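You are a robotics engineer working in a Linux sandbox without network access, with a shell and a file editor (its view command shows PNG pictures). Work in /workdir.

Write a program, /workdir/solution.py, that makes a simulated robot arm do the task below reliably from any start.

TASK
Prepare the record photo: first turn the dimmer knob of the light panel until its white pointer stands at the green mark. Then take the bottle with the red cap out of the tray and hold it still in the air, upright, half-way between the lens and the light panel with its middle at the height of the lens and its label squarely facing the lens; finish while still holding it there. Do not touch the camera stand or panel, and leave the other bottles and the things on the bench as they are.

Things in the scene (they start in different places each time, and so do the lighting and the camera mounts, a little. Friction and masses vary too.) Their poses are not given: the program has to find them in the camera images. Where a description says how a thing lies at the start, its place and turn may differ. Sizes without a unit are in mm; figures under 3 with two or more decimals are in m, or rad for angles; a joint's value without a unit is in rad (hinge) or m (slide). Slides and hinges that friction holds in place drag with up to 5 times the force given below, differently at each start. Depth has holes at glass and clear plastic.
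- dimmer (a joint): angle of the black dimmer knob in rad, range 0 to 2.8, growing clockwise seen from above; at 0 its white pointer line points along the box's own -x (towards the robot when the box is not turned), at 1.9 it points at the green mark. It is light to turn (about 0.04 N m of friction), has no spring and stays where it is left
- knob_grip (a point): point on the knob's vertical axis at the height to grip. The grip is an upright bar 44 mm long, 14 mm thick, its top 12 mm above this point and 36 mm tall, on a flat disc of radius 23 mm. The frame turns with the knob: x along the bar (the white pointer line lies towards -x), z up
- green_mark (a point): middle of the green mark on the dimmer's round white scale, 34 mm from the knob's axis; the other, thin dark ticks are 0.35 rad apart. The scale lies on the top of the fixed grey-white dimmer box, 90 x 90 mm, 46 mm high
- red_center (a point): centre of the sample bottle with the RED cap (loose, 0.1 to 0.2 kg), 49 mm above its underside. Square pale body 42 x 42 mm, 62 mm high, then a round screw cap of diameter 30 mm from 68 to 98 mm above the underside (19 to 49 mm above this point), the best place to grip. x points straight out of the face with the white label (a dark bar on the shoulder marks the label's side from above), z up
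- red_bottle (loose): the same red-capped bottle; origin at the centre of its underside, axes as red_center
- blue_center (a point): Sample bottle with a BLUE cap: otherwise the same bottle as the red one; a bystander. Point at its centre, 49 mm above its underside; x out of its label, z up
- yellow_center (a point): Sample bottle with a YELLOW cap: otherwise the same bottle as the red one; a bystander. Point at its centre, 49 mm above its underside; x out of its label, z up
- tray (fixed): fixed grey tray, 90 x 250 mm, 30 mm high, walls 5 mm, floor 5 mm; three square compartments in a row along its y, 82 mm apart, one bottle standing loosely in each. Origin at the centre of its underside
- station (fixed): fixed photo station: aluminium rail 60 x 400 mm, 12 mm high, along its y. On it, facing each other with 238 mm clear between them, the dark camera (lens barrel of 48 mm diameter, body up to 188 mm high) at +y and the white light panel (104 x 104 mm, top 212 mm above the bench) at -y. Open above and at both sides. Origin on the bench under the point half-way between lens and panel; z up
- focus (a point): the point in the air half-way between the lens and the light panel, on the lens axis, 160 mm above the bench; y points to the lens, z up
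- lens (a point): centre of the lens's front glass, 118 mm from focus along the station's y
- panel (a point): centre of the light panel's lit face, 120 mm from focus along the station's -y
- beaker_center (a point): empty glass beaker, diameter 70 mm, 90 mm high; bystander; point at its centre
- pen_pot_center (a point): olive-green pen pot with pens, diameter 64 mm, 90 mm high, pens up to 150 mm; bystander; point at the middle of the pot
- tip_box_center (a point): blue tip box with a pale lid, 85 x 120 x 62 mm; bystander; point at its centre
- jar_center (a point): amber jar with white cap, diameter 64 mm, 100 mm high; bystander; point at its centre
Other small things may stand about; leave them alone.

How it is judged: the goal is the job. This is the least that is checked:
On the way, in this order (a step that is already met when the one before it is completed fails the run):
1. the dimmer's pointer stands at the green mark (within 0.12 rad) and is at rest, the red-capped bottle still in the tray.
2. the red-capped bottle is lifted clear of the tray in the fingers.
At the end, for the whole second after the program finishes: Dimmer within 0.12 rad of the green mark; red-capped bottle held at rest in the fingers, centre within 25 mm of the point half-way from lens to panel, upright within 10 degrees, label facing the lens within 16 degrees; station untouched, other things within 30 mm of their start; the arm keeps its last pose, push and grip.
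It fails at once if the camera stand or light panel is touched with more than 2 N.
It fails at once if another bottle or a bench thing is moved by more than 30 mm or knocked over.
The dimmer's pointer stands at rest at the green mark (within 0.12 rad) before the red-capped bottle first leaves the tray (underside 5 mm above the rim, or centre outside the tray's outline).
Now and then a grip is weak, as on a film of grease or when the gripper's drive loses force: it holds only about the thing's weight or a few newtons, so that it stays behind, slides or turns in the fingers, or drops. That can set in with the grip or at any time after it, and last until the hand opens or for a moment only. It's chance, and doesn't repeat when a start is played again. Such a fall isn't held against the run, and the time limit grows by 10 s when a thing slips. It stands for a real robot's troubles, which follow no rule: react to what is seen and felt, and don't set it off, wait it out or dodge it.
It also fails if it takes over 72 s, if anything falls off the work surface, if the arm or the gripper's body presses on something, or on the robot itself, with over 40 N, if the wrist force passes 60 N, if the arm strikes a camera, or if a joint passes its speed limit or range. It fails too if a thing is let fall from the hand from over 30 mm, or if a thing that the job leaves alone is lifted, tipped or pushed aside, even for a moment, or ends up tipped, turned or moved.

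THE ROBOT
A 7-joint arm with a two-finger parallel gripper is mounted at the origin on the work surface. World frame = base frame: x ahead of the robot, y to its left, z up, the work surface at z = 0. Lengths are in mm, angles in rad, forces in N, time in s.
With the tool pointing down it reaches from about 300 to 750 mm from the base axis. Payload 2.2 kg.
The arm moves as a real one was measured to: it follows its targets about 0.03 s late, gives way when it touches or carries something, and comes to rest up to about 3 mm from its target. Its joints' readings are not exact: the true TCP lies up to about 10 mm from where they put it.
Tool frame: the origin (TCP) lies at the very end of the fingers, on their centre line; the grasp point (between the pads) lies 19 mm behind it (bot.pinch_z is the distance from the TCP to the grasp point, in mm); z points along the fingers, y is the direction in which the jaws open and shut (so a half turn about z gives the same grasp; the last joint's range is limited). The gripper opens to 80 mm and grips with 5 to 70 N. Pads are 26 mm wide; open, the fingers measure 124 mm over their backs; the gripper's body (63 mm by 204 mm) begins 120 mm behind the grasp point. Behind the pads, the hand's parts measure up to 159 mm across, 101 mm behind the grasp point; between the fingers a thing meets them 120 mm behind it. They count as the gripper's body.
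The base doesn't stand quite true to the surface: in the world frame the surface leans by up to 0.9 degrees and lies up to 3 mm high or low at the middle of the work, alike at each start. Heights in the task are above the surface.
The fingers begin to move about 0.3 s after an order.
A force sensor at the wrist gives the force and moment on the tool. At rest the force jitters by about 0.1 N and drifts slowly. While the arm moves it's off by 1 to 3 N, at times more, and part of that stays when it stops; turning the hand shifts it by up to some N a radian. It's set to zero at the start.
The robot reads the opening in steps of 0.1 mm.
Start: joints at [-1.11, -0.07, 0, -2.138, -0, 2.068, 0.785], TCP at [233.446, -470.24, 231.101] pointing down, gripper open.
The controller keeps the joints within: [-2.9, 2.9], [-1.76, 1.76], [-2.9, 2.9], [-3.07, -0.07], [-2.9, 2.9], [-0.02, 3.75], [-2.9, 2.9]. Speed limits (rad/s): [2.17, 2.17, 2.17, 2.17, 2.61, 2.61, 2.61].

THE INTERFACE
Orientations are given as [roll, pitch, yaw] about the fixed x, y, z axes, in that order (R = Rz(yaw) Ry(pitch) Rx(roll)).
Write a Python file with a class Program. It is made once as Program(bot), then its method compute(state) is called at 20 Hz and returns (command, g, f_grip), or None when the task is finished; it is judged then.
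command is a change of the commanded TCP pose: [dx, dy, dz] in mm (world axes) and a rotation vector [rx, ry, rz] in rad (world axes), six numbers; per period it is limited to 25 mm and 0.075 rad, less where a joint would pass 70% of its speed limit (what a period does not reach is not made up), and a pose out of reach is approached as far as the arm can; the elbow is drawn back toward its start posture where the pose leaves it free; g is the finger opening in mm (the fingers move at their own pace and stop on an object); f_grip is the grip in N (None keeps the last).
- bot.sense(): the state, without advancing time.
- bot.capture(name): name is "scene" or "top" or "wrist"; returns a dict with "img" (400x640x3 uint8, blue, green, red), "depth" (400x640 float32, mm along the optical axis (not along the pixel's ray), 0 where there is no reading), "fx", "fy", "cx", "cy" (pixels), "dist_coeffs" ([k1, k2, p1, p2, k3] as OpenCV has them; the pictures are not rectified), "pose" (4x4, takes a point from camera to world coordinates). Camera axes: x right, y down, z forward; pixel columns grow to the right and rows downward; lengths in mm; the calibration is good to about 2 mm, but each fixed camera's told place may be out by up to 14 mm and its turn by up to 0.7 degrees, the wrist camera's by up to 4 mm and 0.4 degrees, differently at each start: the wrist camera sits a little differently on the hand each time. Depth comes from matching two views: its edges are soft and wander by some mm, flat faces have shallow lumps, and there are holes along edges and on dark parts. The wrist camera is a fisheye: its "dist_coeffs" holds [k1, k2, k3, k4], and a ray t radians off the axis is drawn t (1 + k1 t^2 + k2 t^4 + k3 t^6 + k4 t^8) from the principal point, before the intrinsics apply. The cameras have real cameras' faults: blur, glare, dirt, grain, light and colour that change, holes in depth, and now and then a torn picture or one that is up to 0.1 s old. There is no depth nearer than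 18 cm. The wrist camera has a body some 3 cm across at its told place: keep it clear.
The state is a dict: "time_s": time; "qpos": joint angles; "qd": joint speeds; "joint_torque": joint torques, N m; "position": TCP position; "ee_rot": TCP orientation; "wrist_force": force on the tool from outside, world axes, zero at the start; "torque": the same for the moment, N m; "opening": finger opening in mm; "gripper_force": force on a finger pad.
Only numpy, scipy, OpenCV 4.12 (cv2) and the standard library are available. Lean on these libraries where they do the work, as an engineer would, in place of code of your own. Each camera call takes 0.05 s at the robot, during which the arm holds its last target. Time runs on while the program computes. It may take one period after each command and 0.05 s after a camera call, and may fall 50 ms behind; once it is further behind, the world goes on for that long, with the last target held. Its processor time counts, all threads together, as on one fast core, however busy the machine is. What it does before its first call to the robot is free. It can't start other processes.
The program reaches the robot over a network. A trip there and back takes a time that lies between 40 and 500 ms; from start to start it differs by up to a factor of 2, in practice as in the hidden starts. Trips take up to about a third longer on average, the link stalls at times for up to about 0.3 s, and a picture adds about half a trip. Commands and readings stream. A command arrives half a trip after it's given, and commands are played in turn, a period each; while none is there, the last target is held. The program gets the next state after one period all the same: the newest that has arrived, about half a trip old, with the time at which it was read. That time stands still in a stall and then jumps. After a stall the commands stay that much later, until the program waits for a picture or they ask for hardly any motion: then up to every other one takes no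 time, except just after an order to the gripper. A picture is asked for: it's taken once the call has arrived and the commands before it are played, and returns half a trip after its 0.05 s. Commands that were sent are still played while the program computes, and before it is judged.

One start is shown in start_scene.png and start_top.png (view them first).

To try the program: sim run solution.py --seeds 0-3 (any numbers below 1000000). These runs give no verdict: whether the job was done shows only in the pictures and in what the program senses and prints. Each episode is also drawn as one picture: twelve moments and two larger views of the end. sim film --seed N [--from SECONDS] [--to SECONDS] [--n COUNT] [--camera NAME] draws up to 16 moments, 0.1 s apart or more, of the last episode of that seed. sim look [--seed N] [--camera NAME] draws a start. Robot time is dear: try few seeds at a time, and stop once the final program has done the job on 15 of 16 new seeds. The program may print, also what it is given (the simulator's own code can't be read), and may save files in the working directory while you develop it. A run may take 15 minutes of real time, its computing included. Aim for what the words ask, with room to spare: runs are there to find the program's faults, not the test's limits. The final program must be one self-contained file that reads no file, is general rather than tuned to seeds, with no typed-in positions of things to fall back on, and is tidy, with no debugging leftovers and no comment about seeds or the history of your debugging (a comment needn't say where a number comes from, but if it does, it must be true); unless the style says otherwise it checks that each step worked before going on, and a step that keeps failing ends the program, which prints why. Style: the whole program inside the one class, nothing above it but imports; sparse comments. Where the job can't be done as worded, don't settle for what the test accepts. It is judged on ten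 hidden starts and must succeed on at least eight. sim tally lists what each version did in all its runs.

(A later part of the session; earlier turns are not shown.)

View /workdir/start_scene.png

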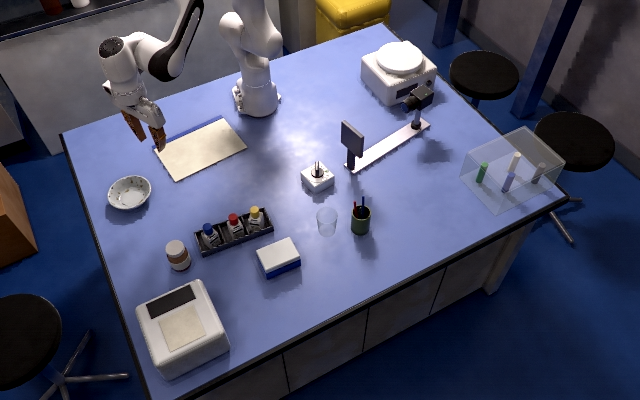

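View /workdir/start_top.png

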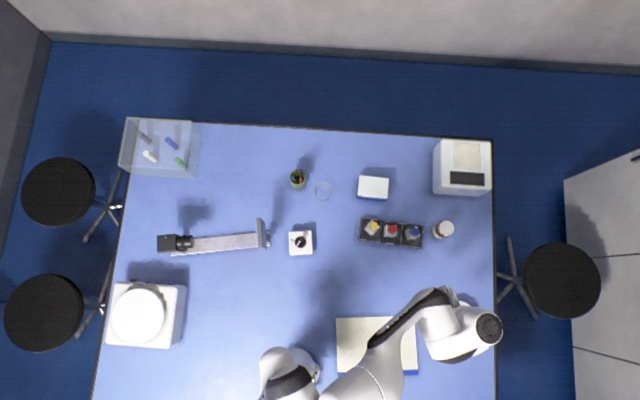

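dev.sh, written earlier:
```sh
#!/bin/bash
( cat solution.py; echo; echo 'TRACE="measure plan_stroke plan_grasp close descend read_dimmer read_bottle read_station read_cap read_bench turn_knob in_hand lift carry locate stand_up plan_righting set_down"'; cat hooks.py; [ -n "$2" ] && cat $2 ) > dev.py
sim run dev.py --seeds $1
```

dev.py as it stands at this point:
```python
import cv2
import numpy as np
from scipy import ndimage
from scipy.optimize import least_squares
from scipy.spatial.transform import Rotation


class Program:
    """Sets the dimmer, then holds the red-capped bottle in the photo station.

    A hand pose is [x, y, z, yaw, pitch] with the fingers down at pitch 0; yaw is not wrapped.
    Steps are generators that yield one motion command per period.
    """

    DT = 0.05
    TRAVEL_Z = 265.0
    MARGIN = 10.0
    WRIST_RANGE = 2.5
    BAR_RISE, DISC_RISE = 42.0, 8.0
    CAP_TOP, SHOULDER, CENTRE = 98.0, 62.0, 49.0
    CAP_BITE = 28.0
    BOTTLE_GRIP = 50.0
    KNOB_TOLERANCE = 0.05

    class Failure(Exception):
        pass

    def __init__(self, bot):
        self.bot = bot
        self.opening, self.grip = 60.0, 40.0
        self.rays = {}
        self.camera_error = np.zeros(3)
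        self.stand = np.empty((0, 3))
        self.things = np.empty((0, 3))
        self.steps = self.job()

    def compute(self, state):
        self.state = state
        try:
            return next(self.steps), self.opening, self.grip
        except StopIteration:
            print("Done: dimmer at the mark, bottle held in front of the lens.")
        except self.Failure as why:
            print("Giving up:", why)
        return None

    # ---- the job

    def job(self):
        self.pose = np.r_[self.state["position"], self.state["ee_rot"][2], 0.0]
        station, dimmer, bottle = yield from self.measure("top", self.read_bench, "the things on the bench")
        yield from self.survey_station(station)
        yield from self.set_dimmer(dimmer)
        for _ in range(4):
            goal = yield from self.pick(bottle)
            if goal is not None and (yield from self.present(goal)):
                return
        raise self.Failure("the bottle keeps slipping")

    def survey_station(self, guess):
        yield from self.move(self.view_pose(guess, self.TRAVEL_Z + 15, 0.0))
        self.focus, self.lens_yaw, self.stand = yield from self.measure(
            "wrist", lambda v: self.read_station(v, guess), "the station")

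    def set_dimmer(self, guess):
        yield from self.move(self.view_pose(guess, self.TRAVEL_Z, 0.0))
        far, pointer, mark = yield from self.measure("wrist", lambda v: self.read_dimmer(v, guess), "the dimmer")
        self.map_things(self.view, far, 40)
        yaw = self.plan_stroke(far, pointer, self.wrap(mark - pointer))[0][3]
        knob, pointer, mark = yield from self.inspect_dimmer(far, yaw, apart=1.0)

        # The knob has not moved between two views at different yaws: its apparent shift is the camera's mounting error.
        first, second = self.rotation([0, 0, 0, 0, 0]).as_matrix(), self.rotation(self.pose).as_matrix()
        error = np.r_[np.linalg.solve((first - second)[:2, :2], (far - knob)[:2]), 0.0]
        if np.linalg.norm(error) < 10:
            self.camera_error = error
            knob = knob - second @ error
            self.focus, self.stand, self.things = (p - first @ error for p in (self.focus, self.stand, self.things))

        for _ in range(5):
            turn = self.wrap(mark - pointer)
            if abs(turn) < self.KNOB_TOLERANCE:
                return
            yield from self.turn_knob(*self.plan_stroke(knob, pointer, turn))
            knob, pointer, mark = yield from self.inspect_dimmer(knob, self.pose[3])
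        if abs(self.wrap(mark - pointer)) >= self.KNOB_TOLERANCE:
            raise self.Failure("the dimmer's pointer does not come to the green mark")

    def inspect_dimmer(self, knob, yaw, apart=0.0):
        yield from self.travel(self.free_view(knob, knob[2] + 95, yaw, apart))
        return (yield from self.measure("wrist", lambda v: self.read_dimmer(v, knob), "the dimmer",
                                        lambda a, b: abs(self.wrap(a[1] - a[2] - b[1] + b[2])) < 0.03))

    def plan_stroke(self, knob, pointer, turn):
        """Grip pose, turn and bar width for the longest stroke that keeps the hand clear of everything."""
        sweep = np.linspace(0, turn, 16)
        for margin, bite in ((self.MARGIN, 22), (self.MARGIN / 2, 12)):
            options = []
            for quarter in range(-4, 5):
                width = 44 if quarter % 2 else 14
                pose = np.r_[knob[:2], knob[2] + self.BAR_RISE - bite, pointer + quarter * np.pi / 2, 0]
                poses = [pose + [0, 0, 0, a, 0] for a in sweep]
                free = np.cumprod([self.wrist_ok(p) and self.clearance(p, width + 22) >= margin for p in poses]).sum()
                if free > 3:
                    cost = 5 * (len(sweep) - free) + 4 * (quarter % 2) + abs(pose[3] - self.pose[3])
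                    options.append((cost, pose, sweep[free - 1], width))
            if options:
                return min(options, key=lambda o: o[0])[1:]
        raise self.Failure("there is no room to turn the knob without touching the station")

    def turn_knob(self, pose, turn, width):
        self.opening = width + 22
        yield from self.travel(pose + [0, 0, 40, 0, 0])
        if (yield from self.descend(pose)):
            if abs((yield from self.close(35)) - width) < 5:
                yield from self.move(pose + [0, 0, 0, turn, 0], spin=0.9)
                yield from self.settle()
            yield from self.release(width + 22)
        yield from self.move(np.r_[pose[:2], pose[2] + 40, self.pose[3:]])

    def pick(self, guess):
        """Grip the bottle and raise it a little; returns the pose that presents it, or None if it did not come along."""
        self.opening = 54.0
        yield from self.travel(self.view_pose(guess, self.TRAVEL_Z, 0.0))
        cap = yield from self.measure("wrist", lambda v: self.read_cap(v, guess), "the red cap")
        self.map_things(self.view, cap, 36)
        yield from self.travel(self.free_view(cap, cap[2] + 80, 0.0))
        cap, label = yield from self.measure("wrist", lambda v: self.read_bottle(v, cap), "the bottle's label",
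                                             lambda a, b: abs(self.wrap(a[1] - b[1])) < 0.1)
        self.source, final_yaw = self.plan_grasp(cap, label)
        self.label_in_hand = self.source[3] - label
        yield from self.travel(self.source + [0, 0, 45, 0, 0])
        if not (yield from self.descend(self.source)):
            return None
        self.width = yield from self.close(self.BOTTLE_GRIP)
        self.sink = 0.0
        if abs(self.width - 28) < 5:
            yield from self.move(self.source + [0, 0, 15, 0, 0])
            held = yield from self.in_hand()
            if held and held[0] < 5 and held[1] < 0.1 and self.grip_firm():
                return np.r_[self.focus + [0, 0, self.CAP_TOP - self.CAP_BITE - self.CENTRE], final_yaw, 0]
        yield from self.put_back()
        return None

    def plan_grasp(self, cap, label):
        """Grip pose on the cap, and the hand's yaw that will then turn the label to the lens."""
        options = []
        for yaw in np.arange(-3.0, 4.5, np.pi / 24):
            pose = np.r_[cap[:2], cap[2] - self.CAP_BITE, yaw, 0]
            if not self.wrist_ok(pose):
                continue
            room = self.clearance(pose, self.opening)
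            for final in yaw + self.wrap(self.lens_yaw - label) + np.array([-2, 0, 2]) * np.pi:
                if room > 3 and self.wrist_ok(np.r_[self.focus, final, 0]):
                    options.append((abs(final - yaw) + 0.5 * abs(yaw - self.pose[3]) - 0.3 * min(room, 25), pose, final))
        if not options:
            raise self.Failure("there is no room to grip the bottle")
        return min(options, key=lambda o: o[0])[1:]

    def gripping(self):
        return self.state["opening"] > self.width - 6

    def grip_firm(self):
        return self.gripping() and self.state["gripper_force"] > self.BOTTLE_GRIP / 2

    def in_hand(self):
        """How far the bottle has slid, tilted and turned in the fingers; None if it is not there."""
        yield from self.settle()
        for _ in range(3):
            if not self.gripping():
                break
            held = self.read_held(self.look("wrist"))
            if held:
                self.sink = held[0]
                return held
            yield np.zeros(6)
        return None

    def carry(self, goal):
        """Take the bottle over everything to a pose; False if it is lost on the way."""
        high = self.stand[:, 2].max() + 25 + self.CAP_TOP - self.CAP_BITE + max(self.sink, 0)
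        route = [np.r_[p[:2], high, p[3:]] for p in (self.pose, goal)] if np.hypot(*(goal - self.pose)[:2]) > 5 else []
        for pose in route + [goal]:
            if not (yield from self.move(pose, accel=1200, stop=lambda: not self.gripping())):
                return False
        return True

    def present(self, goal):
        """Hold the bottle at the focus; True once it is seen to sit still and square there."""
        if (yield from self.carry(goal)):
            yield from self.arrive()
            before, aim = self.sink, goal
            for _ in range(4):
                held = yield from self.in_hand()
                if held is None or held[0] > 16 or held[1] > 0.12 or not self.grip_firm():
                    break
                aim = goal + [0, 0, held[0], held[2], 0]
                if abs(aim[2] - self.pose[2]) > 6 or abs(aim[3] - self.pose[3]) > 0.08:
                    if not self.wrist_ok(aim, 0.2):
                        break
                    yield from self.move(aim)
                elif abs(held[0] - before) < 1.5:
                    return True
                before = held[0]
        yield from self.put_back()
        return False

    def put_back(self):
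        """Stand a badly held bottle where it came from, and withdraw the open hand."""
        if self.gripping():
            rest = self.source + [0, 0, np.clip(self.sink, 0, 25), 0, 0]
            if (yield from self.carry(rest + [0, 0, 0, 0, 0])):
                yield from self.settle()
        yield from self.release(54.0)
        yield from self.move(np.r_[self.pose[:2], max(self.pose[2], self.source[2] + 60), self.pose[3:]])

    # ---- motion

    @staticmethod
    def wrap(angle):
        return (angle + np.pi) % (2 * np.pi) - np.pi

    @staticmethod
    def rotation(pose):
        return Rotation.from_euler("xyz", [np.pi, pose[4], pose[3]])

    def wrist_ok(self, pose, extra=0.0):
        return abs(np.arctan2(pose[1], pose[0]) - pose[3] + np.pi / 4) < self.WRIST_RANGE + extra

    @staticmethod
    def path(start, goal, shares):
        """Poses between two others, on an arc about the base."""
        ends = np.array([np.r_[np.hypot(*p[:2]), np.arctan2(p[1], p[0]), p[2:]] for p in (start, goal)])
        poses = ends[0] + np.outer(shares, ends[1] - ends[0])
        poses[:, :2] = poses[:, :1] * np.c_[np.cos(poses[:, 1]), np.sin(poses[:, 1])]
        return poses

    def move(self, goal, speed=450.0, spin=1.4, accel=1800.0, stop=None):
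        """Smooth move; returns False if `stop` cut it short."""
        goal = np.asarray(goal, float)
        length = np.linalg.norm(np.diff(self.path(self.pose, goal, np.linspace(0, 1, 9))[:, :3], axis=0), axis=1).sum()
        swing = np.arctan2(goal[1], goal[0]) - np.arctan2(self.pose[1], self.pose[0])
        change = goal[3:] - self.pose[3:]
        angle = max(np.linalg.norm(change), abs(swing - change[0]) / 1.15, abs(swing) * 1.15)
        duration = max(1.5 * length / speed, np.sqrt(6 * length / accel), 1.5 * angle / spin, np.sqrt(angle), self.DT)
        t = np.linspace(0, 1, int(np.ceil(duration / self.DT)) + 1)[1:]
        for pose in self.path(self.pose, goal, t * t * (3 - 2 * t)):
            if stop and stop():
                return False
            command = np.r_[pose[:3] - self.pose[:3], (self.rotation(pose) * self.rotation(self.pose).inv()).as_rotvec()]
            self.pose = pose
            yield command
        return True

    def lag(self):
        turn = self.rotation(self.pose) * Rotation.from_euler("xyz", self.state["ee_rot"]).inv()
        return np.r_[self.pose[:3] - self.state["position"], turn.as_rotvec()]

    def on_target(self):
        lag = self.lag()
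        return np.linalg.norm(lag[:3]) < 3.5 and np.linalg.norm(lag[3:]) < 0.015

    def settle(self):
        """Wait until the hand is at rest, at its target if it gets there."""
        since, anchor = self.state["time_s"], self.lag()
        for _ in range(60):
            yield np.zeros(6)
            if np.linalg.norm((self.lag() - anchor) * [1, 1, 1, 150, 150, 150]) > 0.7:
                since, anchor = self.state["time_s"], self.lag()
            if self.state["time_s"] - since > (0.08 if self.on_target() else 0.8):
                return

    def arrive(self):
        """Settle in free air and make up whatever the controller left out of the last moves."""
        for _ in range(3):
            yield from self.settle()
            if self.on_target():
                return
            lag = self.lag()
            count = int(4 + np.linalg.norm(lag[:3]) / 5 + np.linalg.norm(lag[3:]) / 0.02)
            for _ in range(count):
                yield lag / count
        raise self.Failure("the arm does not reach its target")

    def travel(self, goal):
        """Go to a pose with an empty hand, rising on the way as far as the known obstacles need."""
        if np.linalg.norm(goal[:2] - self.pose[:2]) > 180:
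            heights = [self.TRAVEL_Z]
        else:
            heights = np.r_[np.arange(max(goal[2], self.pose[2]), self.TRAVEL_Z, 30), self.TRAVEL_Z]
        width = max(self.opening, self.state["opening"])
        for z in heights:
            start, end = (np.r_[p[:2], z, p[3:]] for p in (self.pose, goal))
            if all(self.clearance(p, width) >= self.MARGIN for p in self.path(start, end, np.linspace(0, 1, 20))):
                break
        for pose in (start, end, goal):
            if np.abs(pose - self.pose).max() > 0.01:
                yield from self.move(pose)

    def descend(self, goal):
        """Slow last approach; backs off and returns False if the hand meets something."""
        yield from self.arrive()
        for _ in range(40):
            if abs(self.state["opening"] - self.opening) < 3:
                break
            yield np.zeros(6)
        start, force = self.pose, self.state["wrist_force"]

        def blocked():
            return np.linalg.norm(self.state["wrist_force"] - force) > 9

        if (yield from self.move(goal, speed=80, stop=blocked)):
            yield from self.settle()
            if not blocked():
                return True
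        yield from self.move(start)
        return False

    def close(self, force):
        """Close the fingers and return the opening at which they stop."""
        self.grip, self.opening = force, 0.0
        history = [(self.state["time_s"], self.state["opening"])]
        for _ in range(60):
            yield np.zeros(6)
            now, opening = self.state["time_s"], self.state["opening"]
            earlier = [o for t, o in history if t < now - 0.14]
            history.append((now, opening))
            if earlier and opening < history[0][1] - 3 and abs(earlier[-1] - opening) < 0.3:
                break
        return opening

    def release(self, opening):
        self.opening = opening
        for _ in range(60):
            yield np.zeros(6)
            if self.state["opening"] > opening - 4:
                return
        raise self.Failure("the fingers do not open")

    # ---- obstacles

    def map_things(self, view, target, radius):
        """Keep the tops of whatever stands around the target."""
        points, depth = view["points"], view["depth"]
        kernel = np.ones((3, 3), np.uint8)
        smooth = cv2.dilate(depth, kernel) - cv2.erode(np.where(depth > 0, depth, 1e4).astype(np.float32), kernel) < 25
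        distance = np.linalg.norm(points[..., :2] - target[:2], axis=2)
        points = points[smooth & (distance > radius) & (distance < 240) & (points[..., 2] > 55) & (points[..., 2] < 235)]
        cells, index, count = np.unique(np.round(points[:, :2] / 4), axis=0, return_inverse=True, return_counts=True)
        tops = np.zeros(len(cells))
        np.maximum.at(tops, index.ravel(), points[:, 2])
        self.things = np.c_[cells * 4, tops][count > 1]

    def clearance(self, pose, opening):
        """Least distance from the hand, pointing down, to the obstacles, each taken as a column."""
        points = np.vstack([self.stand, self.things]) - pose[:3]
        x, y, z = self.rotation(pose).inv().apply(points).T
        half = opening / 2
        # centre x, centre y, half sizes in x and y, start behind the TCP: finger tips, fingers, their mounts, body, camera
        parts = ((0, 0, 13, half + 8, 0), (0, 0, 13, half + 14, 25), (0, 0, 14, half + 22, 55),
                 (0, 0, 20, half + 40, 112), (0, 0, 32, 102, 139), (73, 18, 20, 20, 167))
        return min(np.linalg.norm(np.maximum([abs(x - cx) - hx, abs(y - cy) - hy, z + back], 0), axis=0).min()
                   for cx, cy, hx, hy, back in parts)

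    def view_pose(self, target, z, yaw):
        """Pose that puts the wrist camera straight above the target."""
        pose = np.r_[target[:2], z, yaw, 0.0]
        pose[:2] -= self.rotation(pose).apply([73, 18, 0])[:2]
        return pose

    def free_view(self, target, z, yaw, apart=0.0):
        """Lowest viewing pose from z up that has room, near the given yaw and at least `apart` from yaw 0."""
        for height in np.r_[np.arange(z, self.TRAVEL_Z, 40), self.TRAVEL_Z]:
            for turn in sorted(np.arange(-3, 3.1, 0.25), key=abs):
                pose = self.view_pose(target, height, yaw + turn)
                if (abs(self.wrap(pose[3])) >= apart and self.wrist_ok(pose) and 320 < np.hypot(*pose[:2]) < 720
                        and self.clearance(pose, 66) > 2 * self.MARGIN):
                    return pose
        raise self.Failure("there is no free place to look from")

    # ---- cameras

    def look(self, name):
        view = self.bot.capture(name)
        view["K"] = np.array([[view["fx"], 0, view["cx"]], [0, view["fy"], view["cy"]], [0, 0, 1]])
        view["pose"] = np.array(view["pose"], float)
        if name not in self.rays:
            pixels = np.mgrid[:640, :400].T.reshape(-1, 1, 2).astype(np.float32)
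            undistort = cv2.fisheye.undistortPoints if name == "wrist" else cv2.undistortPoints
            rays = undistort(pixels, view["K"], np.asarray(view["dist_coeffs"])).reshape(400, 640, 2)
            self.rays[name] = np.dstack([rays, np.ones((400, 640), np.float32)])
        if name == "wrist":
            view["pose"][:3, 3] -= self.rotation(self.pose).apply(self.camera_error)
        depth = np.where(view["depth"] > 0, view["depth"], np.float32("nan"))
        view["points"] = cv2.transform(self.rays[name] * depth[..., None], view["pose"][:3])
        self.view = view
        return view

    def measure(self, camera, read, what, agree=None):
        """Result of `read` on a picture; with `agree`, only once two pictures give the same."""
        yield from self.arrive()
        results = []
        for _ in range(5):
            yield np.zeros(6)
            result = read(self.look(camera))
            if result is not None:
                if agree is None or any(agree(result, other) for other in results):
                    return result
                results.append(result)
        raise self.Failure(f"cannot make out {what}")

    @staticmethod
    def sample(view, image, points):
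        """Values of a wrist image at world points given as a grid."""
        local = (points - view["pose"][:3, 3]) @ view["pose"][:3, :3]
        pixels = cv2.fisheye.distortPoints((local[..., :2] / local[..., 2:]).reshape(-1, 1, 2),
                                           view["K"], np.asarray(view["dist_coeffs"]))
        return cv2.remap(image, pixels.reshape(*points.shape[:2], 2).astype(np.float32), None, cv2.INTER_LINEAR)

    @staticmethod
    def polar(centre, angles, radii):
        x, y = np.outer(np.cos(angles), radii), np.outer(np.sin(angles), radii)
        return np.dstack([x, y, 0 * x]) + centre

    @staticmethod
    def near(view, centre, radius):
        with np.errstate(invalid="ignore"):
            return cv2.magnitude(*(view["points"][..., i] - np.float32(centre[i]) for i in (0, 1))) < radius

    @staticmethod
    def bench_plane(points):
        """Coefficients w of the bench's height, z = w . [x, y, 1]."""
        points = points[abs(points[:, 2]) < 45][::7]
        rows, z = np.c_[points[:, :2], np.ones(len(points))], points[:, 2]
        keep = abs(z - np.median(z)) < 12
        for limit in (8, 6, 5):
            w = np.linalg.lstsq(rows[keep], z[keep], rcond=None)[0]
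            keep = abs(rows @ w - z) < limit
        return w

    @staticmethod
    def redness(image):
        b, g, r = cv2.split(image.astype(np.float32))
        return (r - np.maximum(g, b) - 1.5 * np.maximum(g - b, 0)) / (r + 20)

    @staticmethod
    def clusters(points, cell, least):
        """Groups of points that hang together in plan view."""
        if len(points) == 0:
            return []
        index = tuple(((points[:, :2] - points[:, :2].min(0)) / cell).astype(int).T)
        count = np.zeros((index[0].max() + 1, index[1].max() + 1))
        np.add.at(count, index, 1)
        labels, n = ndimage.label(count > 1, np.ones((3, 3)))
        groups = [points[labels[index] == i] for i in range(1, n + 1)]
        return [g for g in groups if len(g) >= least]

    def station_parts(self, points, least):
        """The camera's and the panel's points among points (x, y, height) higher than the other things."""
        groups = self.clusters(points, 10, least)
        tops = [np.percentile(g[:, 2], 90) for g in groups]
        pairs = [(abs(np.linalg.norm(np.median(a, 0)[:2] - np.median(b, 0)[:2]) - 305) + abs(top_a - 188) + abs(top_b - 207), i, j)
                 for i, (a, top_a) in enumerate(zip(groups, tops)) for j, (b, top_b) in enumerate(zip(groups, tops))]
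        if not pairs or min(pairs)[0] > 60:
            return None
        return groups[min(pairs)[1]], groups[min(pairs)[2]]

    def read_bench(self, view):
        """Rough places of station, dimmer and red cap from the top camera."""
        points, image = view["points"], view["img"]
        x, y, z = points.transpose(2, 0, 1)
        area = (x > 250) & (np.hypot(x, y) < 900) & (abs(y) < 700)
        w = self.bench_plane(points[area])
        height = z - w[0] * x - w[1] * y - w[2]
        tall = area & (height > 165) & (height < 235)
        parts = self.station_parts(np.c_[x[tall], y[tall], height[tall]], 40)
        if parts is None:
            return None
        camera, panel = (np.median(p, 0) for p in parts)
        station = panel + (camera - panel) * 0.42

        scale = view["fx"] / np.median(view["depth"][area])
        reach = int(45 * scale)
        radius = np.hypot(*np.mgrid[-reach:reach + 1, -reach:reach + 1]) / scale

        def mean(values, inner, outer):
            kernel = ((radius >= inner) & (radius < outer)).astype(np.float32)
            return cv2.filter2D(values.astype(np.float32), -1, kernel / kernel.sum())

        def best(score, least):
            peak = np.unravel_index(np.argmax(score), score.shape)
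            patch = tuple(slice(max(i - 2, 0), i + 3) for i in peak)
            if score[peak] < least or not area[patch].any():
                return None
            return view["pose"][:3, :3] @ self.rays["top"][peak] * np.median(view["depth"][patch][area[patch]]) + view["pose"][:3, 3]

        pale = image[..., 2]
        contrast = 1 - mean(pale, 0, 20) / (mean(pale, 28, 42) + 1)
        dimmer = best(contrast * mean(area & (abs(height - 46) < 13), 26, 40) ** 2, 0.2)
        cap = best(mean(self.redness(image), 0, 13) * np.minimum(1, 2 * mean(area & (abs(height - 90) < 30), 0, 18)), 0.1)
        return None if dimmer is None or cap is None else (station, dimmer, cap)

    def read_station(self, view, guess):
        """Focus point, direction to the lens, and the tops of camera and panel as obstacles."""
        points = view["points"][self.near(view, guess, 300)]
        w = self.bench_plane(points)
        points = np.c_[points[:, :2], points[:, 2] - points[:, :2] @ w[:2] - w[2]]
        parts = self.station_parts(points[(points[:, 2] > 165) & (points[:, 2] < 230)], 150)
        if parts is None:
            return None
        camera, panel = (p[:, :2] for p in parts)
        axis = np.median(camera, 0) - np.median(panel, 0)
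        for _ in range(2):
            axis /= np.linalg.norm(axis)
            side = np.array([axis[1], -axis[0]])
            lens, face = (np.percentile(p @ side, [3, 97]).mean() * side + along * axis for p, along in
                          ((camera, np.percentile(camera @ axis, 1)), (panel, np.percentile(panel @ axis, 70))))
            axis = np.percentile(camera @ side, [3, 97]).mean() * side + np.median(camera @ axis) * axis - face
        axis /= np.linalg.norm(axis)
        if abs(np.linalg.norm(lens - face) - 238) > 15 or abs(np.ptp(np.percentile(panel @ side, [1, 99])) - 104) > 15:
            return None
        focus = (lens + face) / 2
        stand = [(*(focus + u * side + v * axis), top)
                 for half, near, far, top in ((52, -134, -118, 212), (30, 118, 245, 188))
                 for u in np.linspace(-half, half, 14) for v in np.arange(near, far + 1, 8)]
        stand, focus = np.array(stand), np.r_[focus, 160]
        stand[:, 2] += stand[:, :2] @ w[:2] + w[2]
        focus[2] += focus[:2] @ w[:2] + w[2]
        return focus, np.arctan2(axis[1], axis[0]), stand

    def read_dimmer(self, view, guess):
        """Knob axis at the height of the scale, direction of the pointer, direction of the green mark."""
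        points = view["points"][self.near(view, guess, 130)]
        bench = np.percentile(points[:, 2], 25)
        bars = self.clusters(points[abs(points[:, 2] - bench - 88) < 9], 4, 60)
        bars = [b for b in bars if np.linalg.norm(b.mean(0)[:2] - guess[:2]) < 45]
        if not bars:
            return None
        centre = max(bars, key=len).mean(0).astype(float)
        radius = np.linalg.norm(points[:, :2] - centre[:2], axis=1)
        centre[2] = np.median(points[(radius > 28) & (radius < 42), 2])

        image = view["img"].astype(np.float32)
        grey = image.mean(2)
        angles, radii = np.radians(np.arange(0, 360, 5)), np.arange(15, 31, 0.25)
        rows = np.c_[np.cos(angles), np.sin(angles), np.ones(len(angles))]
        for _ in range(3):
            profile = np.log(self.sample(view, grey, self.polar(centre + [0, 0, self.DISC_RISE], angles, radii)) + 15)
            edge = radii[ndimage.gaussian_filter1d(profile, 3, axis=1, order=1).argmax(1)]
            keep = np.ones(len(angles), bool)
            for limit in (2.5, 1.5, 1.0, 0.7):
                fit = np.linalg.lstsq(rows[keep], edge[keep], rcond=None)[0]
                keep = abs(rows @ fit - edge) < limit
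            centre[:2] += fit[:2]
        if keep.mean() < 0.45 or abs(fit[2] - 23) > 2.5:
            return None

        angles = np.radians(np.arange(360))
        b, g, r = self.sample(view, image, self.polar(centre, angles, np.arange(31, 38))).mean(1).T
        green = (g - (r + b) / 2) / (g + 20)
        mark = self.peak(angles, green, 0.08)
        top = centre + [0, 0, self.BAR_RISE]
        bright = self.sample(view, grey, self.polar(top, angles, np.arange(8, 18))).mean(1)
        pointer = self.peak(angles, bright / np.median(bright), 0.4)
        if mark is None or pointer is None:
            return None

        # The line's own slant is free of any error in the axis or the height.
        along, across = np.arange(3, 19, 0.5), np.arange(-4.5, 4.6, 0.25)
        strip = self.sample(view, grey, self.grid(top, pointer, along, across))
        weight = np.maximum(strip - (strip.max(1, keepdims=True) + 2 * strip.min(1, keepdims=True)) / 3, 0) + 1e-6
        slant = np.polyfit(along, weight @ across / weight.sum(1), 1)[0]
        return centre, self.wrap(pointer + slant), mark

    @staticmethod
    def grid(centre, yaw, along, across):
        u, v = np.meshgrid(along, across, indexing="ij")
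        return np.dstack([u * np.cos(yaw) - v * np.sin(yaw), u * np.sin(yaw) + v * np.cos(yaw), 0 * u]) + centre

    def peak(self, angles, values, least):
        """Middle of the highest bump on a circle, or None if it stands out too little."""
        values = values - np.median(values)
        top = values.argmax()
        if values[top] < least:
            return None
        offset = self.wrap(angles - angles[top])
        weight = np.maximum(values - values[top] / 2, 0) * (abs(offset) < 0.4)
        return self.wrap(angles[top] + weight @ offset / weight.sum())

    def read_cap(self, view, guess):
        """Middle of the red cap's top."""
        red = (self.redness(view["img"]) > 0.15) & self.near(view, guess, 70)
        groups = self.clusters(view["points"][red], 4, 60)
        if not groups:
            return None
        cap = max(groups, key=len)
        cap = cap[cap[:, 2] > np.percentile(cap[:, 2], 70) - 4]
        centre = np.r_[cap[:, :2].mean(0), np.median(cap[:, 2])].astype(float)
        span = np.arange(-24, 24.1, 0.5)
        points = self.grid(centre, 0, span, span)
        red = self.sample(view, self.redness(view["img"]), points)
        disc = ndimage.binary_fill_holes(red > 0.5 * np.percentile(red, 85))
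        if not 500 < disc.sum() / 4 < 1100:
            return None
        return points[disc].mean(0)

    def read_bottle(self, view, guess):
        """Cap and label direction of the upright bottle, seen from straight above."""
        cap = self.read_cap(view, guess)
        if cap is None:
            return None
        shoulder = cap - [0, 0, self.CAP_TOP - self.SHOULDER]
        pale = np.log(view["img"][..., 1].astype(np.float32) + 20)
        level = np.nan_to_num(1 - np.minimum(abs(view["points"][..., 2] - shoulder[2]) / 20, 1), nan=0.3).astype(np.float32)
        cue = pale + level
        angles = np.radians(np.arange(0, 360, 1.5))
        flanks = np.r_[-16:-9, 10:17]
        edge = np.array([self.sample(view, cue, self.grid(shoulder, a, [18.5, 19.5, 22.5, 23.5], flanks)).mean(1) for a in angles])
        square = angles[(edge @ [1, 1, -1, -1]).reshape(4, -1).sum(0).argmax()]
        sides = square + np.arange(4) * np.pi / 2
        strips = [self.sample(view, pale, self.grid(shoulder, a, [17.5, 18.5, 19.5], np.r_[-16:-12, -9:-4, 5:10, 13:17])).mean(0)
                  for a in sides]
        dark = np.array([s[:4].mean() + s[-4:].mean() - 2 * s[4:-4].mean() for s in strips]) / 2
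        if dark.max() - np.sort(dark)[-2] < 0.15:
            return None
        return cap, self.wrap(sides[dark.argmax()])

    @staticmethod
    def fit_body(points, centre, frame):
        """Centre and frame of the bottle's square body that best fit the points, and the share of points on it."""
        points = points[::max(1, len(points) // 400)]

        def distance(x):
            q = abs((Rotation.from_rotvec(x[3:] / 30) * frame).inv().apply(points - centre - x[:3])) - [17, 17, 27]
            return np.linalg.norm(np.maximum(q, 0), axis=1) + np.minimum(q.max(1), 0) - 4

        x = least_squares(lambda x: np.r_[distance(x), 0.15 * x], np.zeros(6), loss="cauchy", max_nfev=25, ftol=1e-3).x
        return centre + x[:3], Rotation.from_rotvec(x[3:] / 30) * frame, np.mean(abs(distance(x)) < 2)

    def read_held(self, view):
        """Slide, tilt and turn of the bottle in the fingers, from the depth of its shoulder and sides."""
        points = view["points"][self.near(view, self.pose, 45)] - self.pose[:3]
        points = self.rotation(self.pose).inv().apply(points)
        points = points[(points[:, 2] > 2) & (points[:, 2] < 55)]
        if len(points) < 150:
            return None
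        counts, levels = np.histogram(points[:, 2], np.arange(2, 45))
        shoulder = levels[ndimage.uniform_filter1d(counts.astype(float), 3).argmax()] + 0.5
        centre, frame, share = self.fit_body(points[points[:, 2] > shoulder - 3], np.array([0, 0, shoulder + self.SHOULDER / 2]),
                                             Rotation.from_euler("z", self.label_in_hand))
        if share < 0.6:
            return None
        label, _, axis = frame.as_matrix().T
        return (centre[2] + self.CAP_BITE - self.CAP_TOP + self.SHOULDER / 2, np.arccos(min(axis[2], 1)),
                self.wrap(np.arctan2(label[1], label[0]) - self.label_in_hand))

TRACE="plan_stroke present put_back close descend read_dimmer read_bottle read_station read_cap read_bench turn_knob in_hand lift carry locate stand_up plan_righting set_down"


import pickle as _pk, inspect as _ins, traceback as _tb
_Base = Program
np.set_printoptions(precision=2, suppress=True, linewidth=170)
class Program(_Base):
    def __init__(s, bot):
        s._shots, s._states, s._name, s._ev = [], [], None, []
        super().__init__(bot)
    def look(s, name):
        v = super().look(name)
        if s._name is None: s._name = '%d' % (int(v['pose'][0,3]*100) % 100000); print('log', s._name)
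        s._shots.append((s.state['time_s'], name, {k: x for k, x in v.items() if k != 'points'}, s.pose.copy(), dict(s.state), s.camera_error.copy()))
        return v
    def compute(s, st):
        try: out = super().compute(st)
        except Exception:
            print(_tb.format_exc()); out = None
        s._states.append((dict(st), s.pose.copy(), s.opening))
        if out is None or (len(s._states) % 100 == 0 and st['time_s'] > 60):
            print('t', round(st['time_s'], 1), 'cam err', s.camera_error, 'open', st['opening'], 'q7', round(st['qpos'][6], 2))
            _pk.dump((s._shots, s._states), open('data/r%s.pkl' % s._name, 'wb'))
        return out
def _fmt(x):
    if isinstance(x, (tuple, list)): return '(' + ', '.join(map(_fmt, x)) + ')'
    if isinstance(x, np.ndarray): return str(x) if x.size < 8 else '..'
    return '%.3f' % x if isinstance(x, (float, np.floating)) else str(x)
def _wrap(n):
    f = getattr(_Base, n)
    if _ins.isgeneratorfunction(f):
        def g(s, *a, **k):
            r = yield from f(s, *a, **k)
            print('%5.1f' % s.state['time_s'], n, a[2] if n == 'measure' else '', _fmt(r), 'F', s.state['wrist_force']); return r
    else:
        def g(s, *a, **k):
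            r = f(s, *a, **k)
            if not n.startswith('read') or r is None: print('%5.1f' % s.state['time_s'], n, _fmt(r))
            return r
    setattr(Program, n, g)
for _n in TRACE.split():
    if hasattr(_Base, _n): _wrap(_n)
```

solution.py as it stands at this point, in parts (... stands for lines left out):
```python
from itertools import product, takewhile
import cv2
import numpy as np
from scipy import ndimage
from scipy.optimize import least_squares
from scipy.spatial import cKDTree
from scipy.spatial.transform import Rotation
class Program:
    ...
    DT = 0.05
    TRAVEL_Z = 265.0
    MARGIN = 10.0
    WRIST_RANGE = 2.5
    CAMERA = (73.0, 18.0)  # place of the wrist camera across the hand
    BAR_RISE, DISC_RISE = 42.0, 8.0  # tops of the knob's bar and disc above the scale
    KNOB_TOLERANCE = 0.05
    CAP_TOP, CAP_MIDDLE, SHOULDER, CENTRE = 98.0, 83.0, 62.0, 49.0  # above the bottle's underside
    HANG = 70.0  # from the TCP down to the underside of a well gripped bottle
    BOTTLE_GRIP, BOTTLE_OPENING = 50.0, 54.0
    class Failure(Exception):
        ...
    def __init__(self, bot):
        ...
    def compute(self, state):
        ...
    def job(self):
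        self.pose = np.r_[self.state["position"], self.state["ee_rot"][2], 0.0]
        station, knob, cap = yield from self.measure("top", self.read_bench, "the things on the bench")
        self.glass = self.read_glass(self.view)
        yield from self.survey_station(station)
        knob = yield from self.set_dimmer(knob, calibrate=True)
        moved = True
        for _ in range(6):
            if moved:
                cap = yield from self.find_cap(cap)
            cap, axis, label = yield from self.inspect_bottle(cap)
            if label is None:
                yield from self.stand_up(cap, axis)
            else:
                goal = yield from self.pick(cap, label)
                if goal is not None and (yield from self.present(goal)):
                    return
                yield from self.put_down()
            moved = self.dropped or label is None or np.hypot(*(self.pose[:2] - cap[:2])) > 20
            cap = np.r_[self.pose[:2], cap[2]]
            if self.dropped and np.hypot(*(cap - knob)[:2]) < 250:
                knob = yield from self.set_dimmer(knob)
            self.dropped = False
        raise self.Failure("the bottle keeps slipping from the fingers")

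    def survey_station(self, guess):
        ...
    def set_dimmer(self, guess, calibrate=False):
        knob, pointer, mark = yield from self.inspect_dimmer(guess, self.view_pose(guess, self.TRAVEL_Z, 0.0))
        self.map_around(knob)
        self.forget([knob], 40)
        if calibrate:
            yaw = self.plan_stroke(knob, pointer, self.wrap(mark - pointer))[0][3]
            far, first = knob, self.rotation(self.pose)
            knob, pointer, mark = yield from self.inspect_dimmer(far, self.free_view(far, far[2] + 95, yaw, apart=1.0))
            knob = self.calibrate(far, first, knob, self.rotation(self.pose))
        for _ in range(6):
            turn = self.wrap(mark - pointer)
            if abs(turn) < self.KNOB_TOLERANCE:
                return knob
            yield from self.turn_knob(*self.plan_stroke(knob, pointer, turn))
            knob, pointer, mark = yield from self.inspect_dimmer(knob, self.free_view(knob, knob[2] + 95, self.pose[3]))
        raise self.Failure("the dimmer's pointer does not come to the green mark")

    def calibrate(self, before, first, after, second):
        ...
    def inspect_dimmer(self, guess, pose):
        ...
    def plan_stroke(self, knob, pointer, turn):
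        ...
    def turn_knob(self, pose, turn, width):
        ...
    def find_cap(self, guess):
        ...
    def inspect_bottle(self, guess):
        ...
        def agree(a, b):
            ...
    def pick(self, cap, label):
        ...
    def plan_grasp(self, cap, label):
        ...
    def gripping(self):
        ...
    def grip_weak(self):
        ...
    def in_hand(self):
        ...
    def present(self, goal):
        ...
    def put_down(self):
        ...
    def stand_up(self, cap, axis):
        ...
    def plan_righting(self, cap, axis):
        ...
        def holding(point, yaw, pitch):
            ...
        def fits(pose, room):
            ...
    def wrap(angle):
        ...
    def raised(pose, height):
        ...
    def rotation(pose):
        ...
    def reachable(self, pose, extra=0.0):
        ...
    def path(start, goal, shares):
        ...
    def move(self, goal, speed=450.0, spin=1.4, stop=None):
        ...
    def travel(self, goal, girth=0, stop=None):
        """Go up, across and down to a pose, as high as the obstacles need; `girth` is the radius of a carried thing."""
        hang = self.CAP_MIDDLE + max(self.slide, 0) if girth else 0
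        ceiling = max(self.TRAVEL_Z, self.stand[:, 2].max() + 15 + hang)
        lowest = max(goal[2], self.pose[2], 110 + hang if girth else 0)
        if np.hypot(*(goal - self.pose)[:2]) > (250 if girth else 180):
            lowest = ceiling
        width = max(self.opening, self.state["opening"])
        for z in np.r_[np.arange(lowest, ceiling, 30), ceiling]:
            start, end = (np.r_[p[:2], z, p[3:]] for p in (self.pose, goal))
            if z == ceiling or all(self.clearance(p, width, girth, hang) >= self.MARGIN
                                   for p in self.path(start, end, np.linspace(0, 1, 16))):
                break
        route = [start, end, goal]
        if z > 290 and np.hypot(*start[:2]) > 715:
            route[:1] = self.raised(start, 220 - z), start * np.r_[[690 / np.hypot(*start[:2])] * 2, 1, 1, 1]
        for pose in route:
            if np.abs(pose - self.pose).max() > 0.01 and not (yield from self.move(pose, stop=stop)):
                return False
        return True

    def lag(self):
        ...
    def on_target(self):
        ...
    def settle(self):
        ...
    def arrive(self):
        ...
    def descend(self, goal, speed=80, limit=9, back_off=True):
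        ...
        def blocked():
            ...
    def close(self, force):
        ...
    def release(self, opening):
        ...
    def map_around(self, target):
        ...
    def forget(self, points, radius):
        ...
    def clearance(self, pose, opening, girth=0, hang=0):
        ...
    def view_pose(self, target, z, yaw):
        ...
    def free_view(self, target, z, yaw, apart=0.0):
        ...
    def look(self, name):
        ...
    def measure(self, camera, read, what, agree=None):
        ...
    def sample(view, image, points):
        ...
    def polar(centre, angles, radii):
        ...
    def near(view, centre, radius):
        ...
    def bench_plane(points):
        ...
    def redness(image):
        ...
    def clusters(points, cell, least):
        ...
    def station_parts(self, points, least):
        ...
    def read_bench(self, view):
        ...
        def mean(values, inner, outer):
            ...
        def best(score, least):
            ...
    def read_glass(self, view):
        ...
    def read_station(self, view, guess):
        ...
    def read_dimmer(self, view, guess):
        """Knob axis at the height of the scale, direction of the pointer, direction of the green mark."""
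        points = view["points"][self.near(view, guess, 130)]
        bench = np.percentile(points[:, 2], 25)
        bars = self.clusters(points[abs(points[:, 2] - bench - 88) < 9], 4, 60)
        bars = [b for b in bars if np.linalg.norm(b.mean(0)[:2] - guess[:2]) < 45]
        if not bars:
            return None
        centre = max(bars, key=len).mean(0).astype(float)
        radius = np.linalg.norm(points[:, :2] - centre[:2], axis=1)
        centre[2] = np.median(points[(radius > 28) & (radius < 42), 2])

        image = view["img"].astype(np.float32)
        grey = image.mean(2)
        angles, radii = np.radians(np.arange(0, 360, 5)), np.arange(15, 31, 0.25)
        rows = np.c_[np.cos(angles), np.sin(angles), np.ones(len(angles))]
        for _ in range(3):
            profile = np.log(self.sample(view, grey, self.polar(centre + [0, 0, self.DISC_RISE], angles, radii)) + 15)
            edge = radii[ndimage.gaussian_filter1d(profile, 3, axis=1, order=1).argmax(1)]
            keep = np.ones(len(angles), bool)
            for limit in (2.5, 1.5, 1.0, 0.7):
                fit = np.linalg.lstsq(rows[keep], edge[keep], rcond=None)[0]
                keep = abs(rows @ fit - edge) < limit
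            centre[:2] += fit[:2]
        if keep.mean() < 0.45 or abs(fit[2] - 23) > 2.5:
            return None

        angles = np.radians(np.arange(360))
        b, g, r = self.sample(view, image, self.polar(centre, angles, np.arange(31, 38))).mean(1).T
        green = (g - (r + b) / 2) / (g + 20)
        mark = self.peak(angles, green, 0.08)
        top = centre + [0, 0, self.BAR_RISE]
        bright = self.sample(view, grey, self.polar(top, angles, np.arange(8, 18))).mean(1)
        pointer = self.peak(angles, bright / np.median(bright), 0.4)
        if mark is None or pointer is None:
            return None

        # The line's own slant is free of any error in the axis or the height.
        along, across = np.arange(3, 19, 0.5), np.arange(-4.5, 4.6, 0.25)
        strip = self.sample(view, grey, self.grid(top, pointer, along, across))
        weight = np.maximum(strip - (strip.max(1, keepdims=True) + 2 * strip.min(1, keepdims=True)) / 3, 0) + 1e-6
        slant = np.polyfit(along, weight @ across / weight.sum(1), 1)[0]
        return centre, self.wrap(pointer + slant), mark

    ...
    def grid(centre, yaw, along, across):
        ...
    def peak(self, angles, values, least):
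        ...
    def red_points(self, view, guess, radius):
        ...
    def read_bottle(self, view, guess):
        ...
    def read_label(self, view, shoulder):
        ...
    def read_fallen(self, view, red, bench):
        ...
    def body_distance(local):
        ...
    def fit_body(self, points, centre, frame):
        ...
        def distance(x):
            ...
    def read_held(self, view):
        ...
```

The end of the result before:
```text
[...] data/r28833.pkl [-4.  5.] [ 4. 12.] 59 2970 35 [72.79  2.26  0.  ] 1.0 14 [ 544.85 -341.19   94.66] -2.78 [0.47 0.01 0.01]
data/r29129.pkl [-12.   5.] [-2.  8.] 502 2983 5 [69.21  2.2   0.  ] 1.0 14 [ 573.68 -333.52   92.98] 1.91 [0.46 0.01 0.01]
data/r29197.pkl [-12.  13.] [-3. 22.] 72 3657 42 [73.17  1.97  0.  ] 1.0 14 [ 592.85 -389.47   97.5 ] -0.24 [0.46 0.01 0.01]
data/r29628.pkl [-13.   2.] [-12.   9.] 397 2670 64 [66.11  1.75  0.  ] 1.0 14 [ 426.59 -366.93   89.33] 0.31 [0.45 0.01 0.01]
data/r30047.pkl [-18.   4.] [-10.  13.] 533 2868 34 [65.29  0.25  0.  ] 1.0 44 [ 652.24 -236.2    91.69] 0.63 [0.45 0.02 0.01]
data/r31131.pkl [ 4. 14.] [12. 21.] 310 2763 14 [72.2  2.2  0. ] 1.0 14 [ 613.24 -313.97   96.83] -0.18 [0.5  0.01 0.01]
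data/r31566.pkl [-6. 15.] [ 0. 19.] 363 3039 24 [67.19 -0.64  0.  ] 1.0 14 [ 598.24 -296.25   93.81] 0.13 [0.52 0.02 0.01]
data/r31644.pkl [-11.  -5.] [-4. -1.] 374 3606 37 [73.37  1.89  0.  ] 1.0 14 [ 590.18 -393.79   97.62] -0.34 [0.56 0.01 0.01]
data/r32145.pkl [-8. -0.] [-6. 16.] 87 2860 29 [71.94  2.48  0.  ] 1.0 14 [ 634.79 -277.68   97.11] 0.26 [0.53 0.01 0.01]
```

```bash
cd /workdir; python3 - <<'E'
s=open('solution.py').read()
def rep(a,b):
    global s
    assert s.count(a)==1,a
    s=s.replace(a,b)
rep('''        ceiling = max(self.TRAVEL_Z, self.stand[:, 2].max() + 15 + hang)
''','''        ceiling = max(self.TRAVEL_Z, self.stand[:, 2].max() + 15 + hang, self.pose[2], goal[2])
''')
rep('''        if z > 290 and np.hypot(*start[:2]) > 715:
            route[:1] = self.raised(start, 220 - z), start * np.r_[[690 / np.hypot(*start[:2])] * 2, 1, 1, 1]
''','''        if np.allclose(start, end, atol=0.01):
            route = [goal]
        elif self.pose[2] < 220 < 290 < z and np.hypot(*start[:2]) > 715:
            # so far out, the arm has to draw in to get that high
            route[:1] = self.raised(start, 220 - z), np.r_[start[:2] * 690 / np.hypot(*start[:2]), start[2:]]
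''')
rep('''        for _ in range(6):
            turn = self.wrap(mark - pointer)
            if abs(turn) < self.KNOB_TOLERANCE:
                return knob
            yield from self.turn_knob(*self.plan_stroke(knob, pointer, turn))
            knob, pointer, mark = yield from self.inspect_dimmer(knob, self.free_view(knob, knob[2] + 95, self.pose[3]))
        raise self.Failure("the dimmer's pointer does not come to the green mark")
''','''        strokes = 0
        while abs(self.wrap(mark - pointer)) > self.KNOB_TOLERANCE:
            strokes += 1
            if strokes > 5:
                raise self.Failure("the dimmer's pointer does not come to the green mark")
            yield from self.turn_knob(*self.plan_stroke(knob, pointer, self.wrap(mark - pointer)))
            knob, pointer, mark = yield from self.inspect_dimmer(knob, self.free_view(knob, knob[2] + 95, self.pose[3]))
        return knob
''')
rep("guess[:2]) < 45]","guess[:2]) < 55]")
open('solution.py','w').write(s)
E
sed -i 's/plan_stroke present put_back close descend/plan_stroke present put_down find_cap inspect_bottle set_dimmer close/; s/ turn_knob / /' dev.sh
cat > drop.py <<'E'
_P2 = Program
class Program(_P2):
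    _n = None
    def compute(s, st):
        out = super().compute(st)
        if out and s._n is None and hasattr(s, 'source') and s.gripping() and s.pose[2] > 250:
            f = (s.pose[1] - s.source[1]) / (s.focus[1] - s.source[1])
            if f >= (int(s._name) % 10) / 12: s._n = 0; print('INJECT', round(f, 2), s.pose)
        if out and s._n is not None and s._n < 3:
            s._n += 1; out = (out[0], 36.0, out[2])
        return out
E
./dev.sh 10,13,15,17 drop.py | cut -c1-170
```

```text
seed 10: ran (46.43 s, 0.47 s of it while the program computed)
  peaks (forces smoothed over 0.04 s; joint_speed as a share of its limit): {'wrist_N': 6.42, 'joint_speed': 0.62}
  printed:
    log 28446
      6.4 plan_stroke ([590.74  35.08  70.66  -0.14   0.22], -1.144, 14)
      8.9 plan_stroke ([592.74  31.33  70.    -0.15   0.22], -1.124, 14)
     13.8 close  11.934 F [ 0.18 -0.69  0.31]
     20.8 set_dimmer  [592.31  31.14  50.38] F [ 0.65 -1.5   0.13]
     22.8 find_cap  [ 580.02 -210.55  106.74] F [ 0.61 -1.12  0.06]
     24.4 inspect_bottle  ([ 579.52 -210.88   92.51], [0. 0. 1.], -1.100) F [ 0.47 -1.46 -0.09]
     28.4 close  26.826 F [ 0.27 -1.4   0.98]
     29.4 in_hand  (1.972, 0.040, 0.021) F [ 0.28 -1.39 -1.69]
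    INJECT 0.51 [608.77  30.35 315.46   1.27   0.  ]
     33.0 present  False F [ 3.93 -4.25 -0.39]
     34.1 put_down  None F [ 2.5  -0.65 -0.11]
     37.7 set_dimmer  [593.11  31.09  50.69] F [ 0.55 -1.57 -0.1 ]
    Giving up: cannot find the red-capped bottle
    t 44.8 cam err [-2.   -3.74  0.  ] open 53.958 q7 0.72
seed 13: ran (36.84 s, 0.53 s of it while the program computed)
  peaks (forces smoothed over 0.04 s; joint_speed as a share of its limit): {'wrist_N': 4.86, 'joint_speed': 0.59}
  printed:
    log 31131
      6.5 plan_stroke ([554.46 103.42  72.22   2.19   0.  ], -0.767, 14)
     10.6 plan_stroke ([553.23 105.27  71.51   2.2    0.  ], -0.769, 14)
     14.1 close  11.934 F [ 3.82 -0.31 -0.85]
     18.3 set_dimmer  [552.75 105.3   51.77] F [ 3.03 -1.51  0.01]
     21.1 find_cap  [ 614.63 -315.37  111.12] F [ 1.18 -1.32 -0.22]
     23.3 inspect_bottle  ([ 613.24 -314.06   96.91], [0. 0. 1.], -0.183) F [ 0.87 -1.62  0.02]
     27.4 close  26.724 F [ 0.68 -1.38  0.41]
     28.3 in_hand  (1.467, 0.062, -0.022) F [ 0.77 -1.8  -1.27]
    INJECT 0.1 [ 635.75 -248.9   317.18    0.03    0.  ]
     31.1 present  False F [ 2.73 -1.08 -0.44]
     32.1 put_down  None F [ 2.16 -2.11 -0.15]
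     34.1 set_dimmer  [553.19 104.87  52.01] F [ 0.87 -1.52  0.1 ]
    Giving up: the red-capped bottle is out of reach
    t 35.3 cam err [1.23 1.85 0.  ] open 53.958 q7 0.9
seed 15: ran (39.15 s, 0.49 s of it while the program computed)
  peaks (forces smoothed over 0.04 s; joint_speed as a share of its limit): {'wrist_N': 8.25, 'joint_speed': 0.58}
  printed:
    log 32145
      6.6 plan_stroke ([544.58  51.7   72.02   2.48   0.  ], -1.116, 14)
     11.4 plan_stroke ([544.87  47.24  71.45   2.48   0.  ], -1.111, 14)
     14.8 close  11.934 F [ 0.07 -1.86 -0.56]
     19.3 set_dimmer  [545.06  47.25  51.7 ] F [-2.04 -1.94  0.19]
     22.0 find_cap  [ 634.79 -278.13  111.69] F [-1.82  0.1  -0.12]
     23.9 inspect_bottle  ([ 634.76 -277.72   97.15], [0. 0. 1.], 0.236) F [-1.51 -0.17 -0.05]
     27.9 close  26.724 F [-1.84 -1.    0.22]
     28.6 in_hand  (0.935, 0.041, 0.005) F [-1.83 -0.89 -1.5 ]
    INJECT 0.43 [635.28 -33.79 314.44   1.09   0.  ]
     31.5 present  False F [-2.23 -1.32  0.63]
     32.5 put_down  None F [-1.44 -2.15  0.24]
     35.7 set_dimmer  [545.03  46.9   51.87] F [-1.53 -0.32  0.31]
    Giving up: the red-capped bottle is out of reach
    t 37.5 cam err [-0.29 -4.46  0.  ] open 53.958 q7 1.26
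seed 17: ran (56.68 s, 0.72 s of it while the program computed)
  peaks (forces smoothed over 0.04 s; joint_speed as a share of its limit): {'wrist_N': 21.31, 'joint_speed': 0.57}
  printed:
    log 28707
      5.9 plan_stroke ([472.56  22.86  73.51   0.73  -0.22], -0.899, 44)
      9.0 plan_stroke ([469.55  22.48  72.26   0.74  -0.22], -0.895, 44)
     12.7 close  41.514 F [-2.32  0.07 -0.31]
     17.5 set_dimmer  [468.93  23.72  52.75] F [-0.99 -0.48  0.04]
     20.2 find_cap  [ 414.48 -412.87  109.77] F [-0.3  -0.53  0.36]
     21.9 inspect_bottle  ([ 413.95 -412.82   95.25], [0. 0. 1.], -0.105) F [-1.09 -0.93 -0.03]
     26.0 close  26.724 F [-1.04 -1.64  0.49]
     26.8 in_hand  (1.203, 0.061, -0.012) F [-0.92 -1.81 -1.36]
    INJECT 0.61 [596.64 -47.37 322.47   1.83   0.  ]
     30.4 present  False F [ 0.76 -1.87  0.62]
     31.6 put_down  None F [ 0.94 -2.36  0.24]
     35.7 set_dimmer  [469.71  22.12  53.3 ] F [-0.9  -0.79  0.18]
     38.7 find_cap  [461.86 285.99  39.27] F [-1.08 -0.77  0.1 ]
     40.5 inspect_bottle  ([461.37 286.49  26.8 ], [ 0.11 -0.99  0.  ], None) F [-0.95 -0.73  0.02]
     40.5 plan_righting ([461.   289.84  19.55   1.68  -0.44], [436.   460.04  85.43   2.18   1.14])
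     47.4 close  0.408 F [ 0.19 -1.6   0.31]
     49.0 stand_up  None F [ 0.04 -1.27 -2.18]
     53.1 find_cap  [423.23 303.62  38.31] F [-0.66 -0.56  0.07]
     55.1 inspect_bottle  ([423.57 305.13  26.75], [-0.61 -0.79 -0.02], None) F [-0.86 -0.79 -0.07]
    Giving up: the bottle has fallen where the hand cannot stand it up
    t 55.1 cam err [ 3.01 -0.38  0.  ] open 53.958 q7 1.5
seed 10 drawn, picture: /workdir/pics/film_26_10.png
seed 13 drawn, picture: /workdir/pics/film_26_13.png
seed 15 drawn, picture: /workdir/pics/film_26_15.png
seed 17 drawn, picture: /workdir/pics/film_26_17.png
4 run
```

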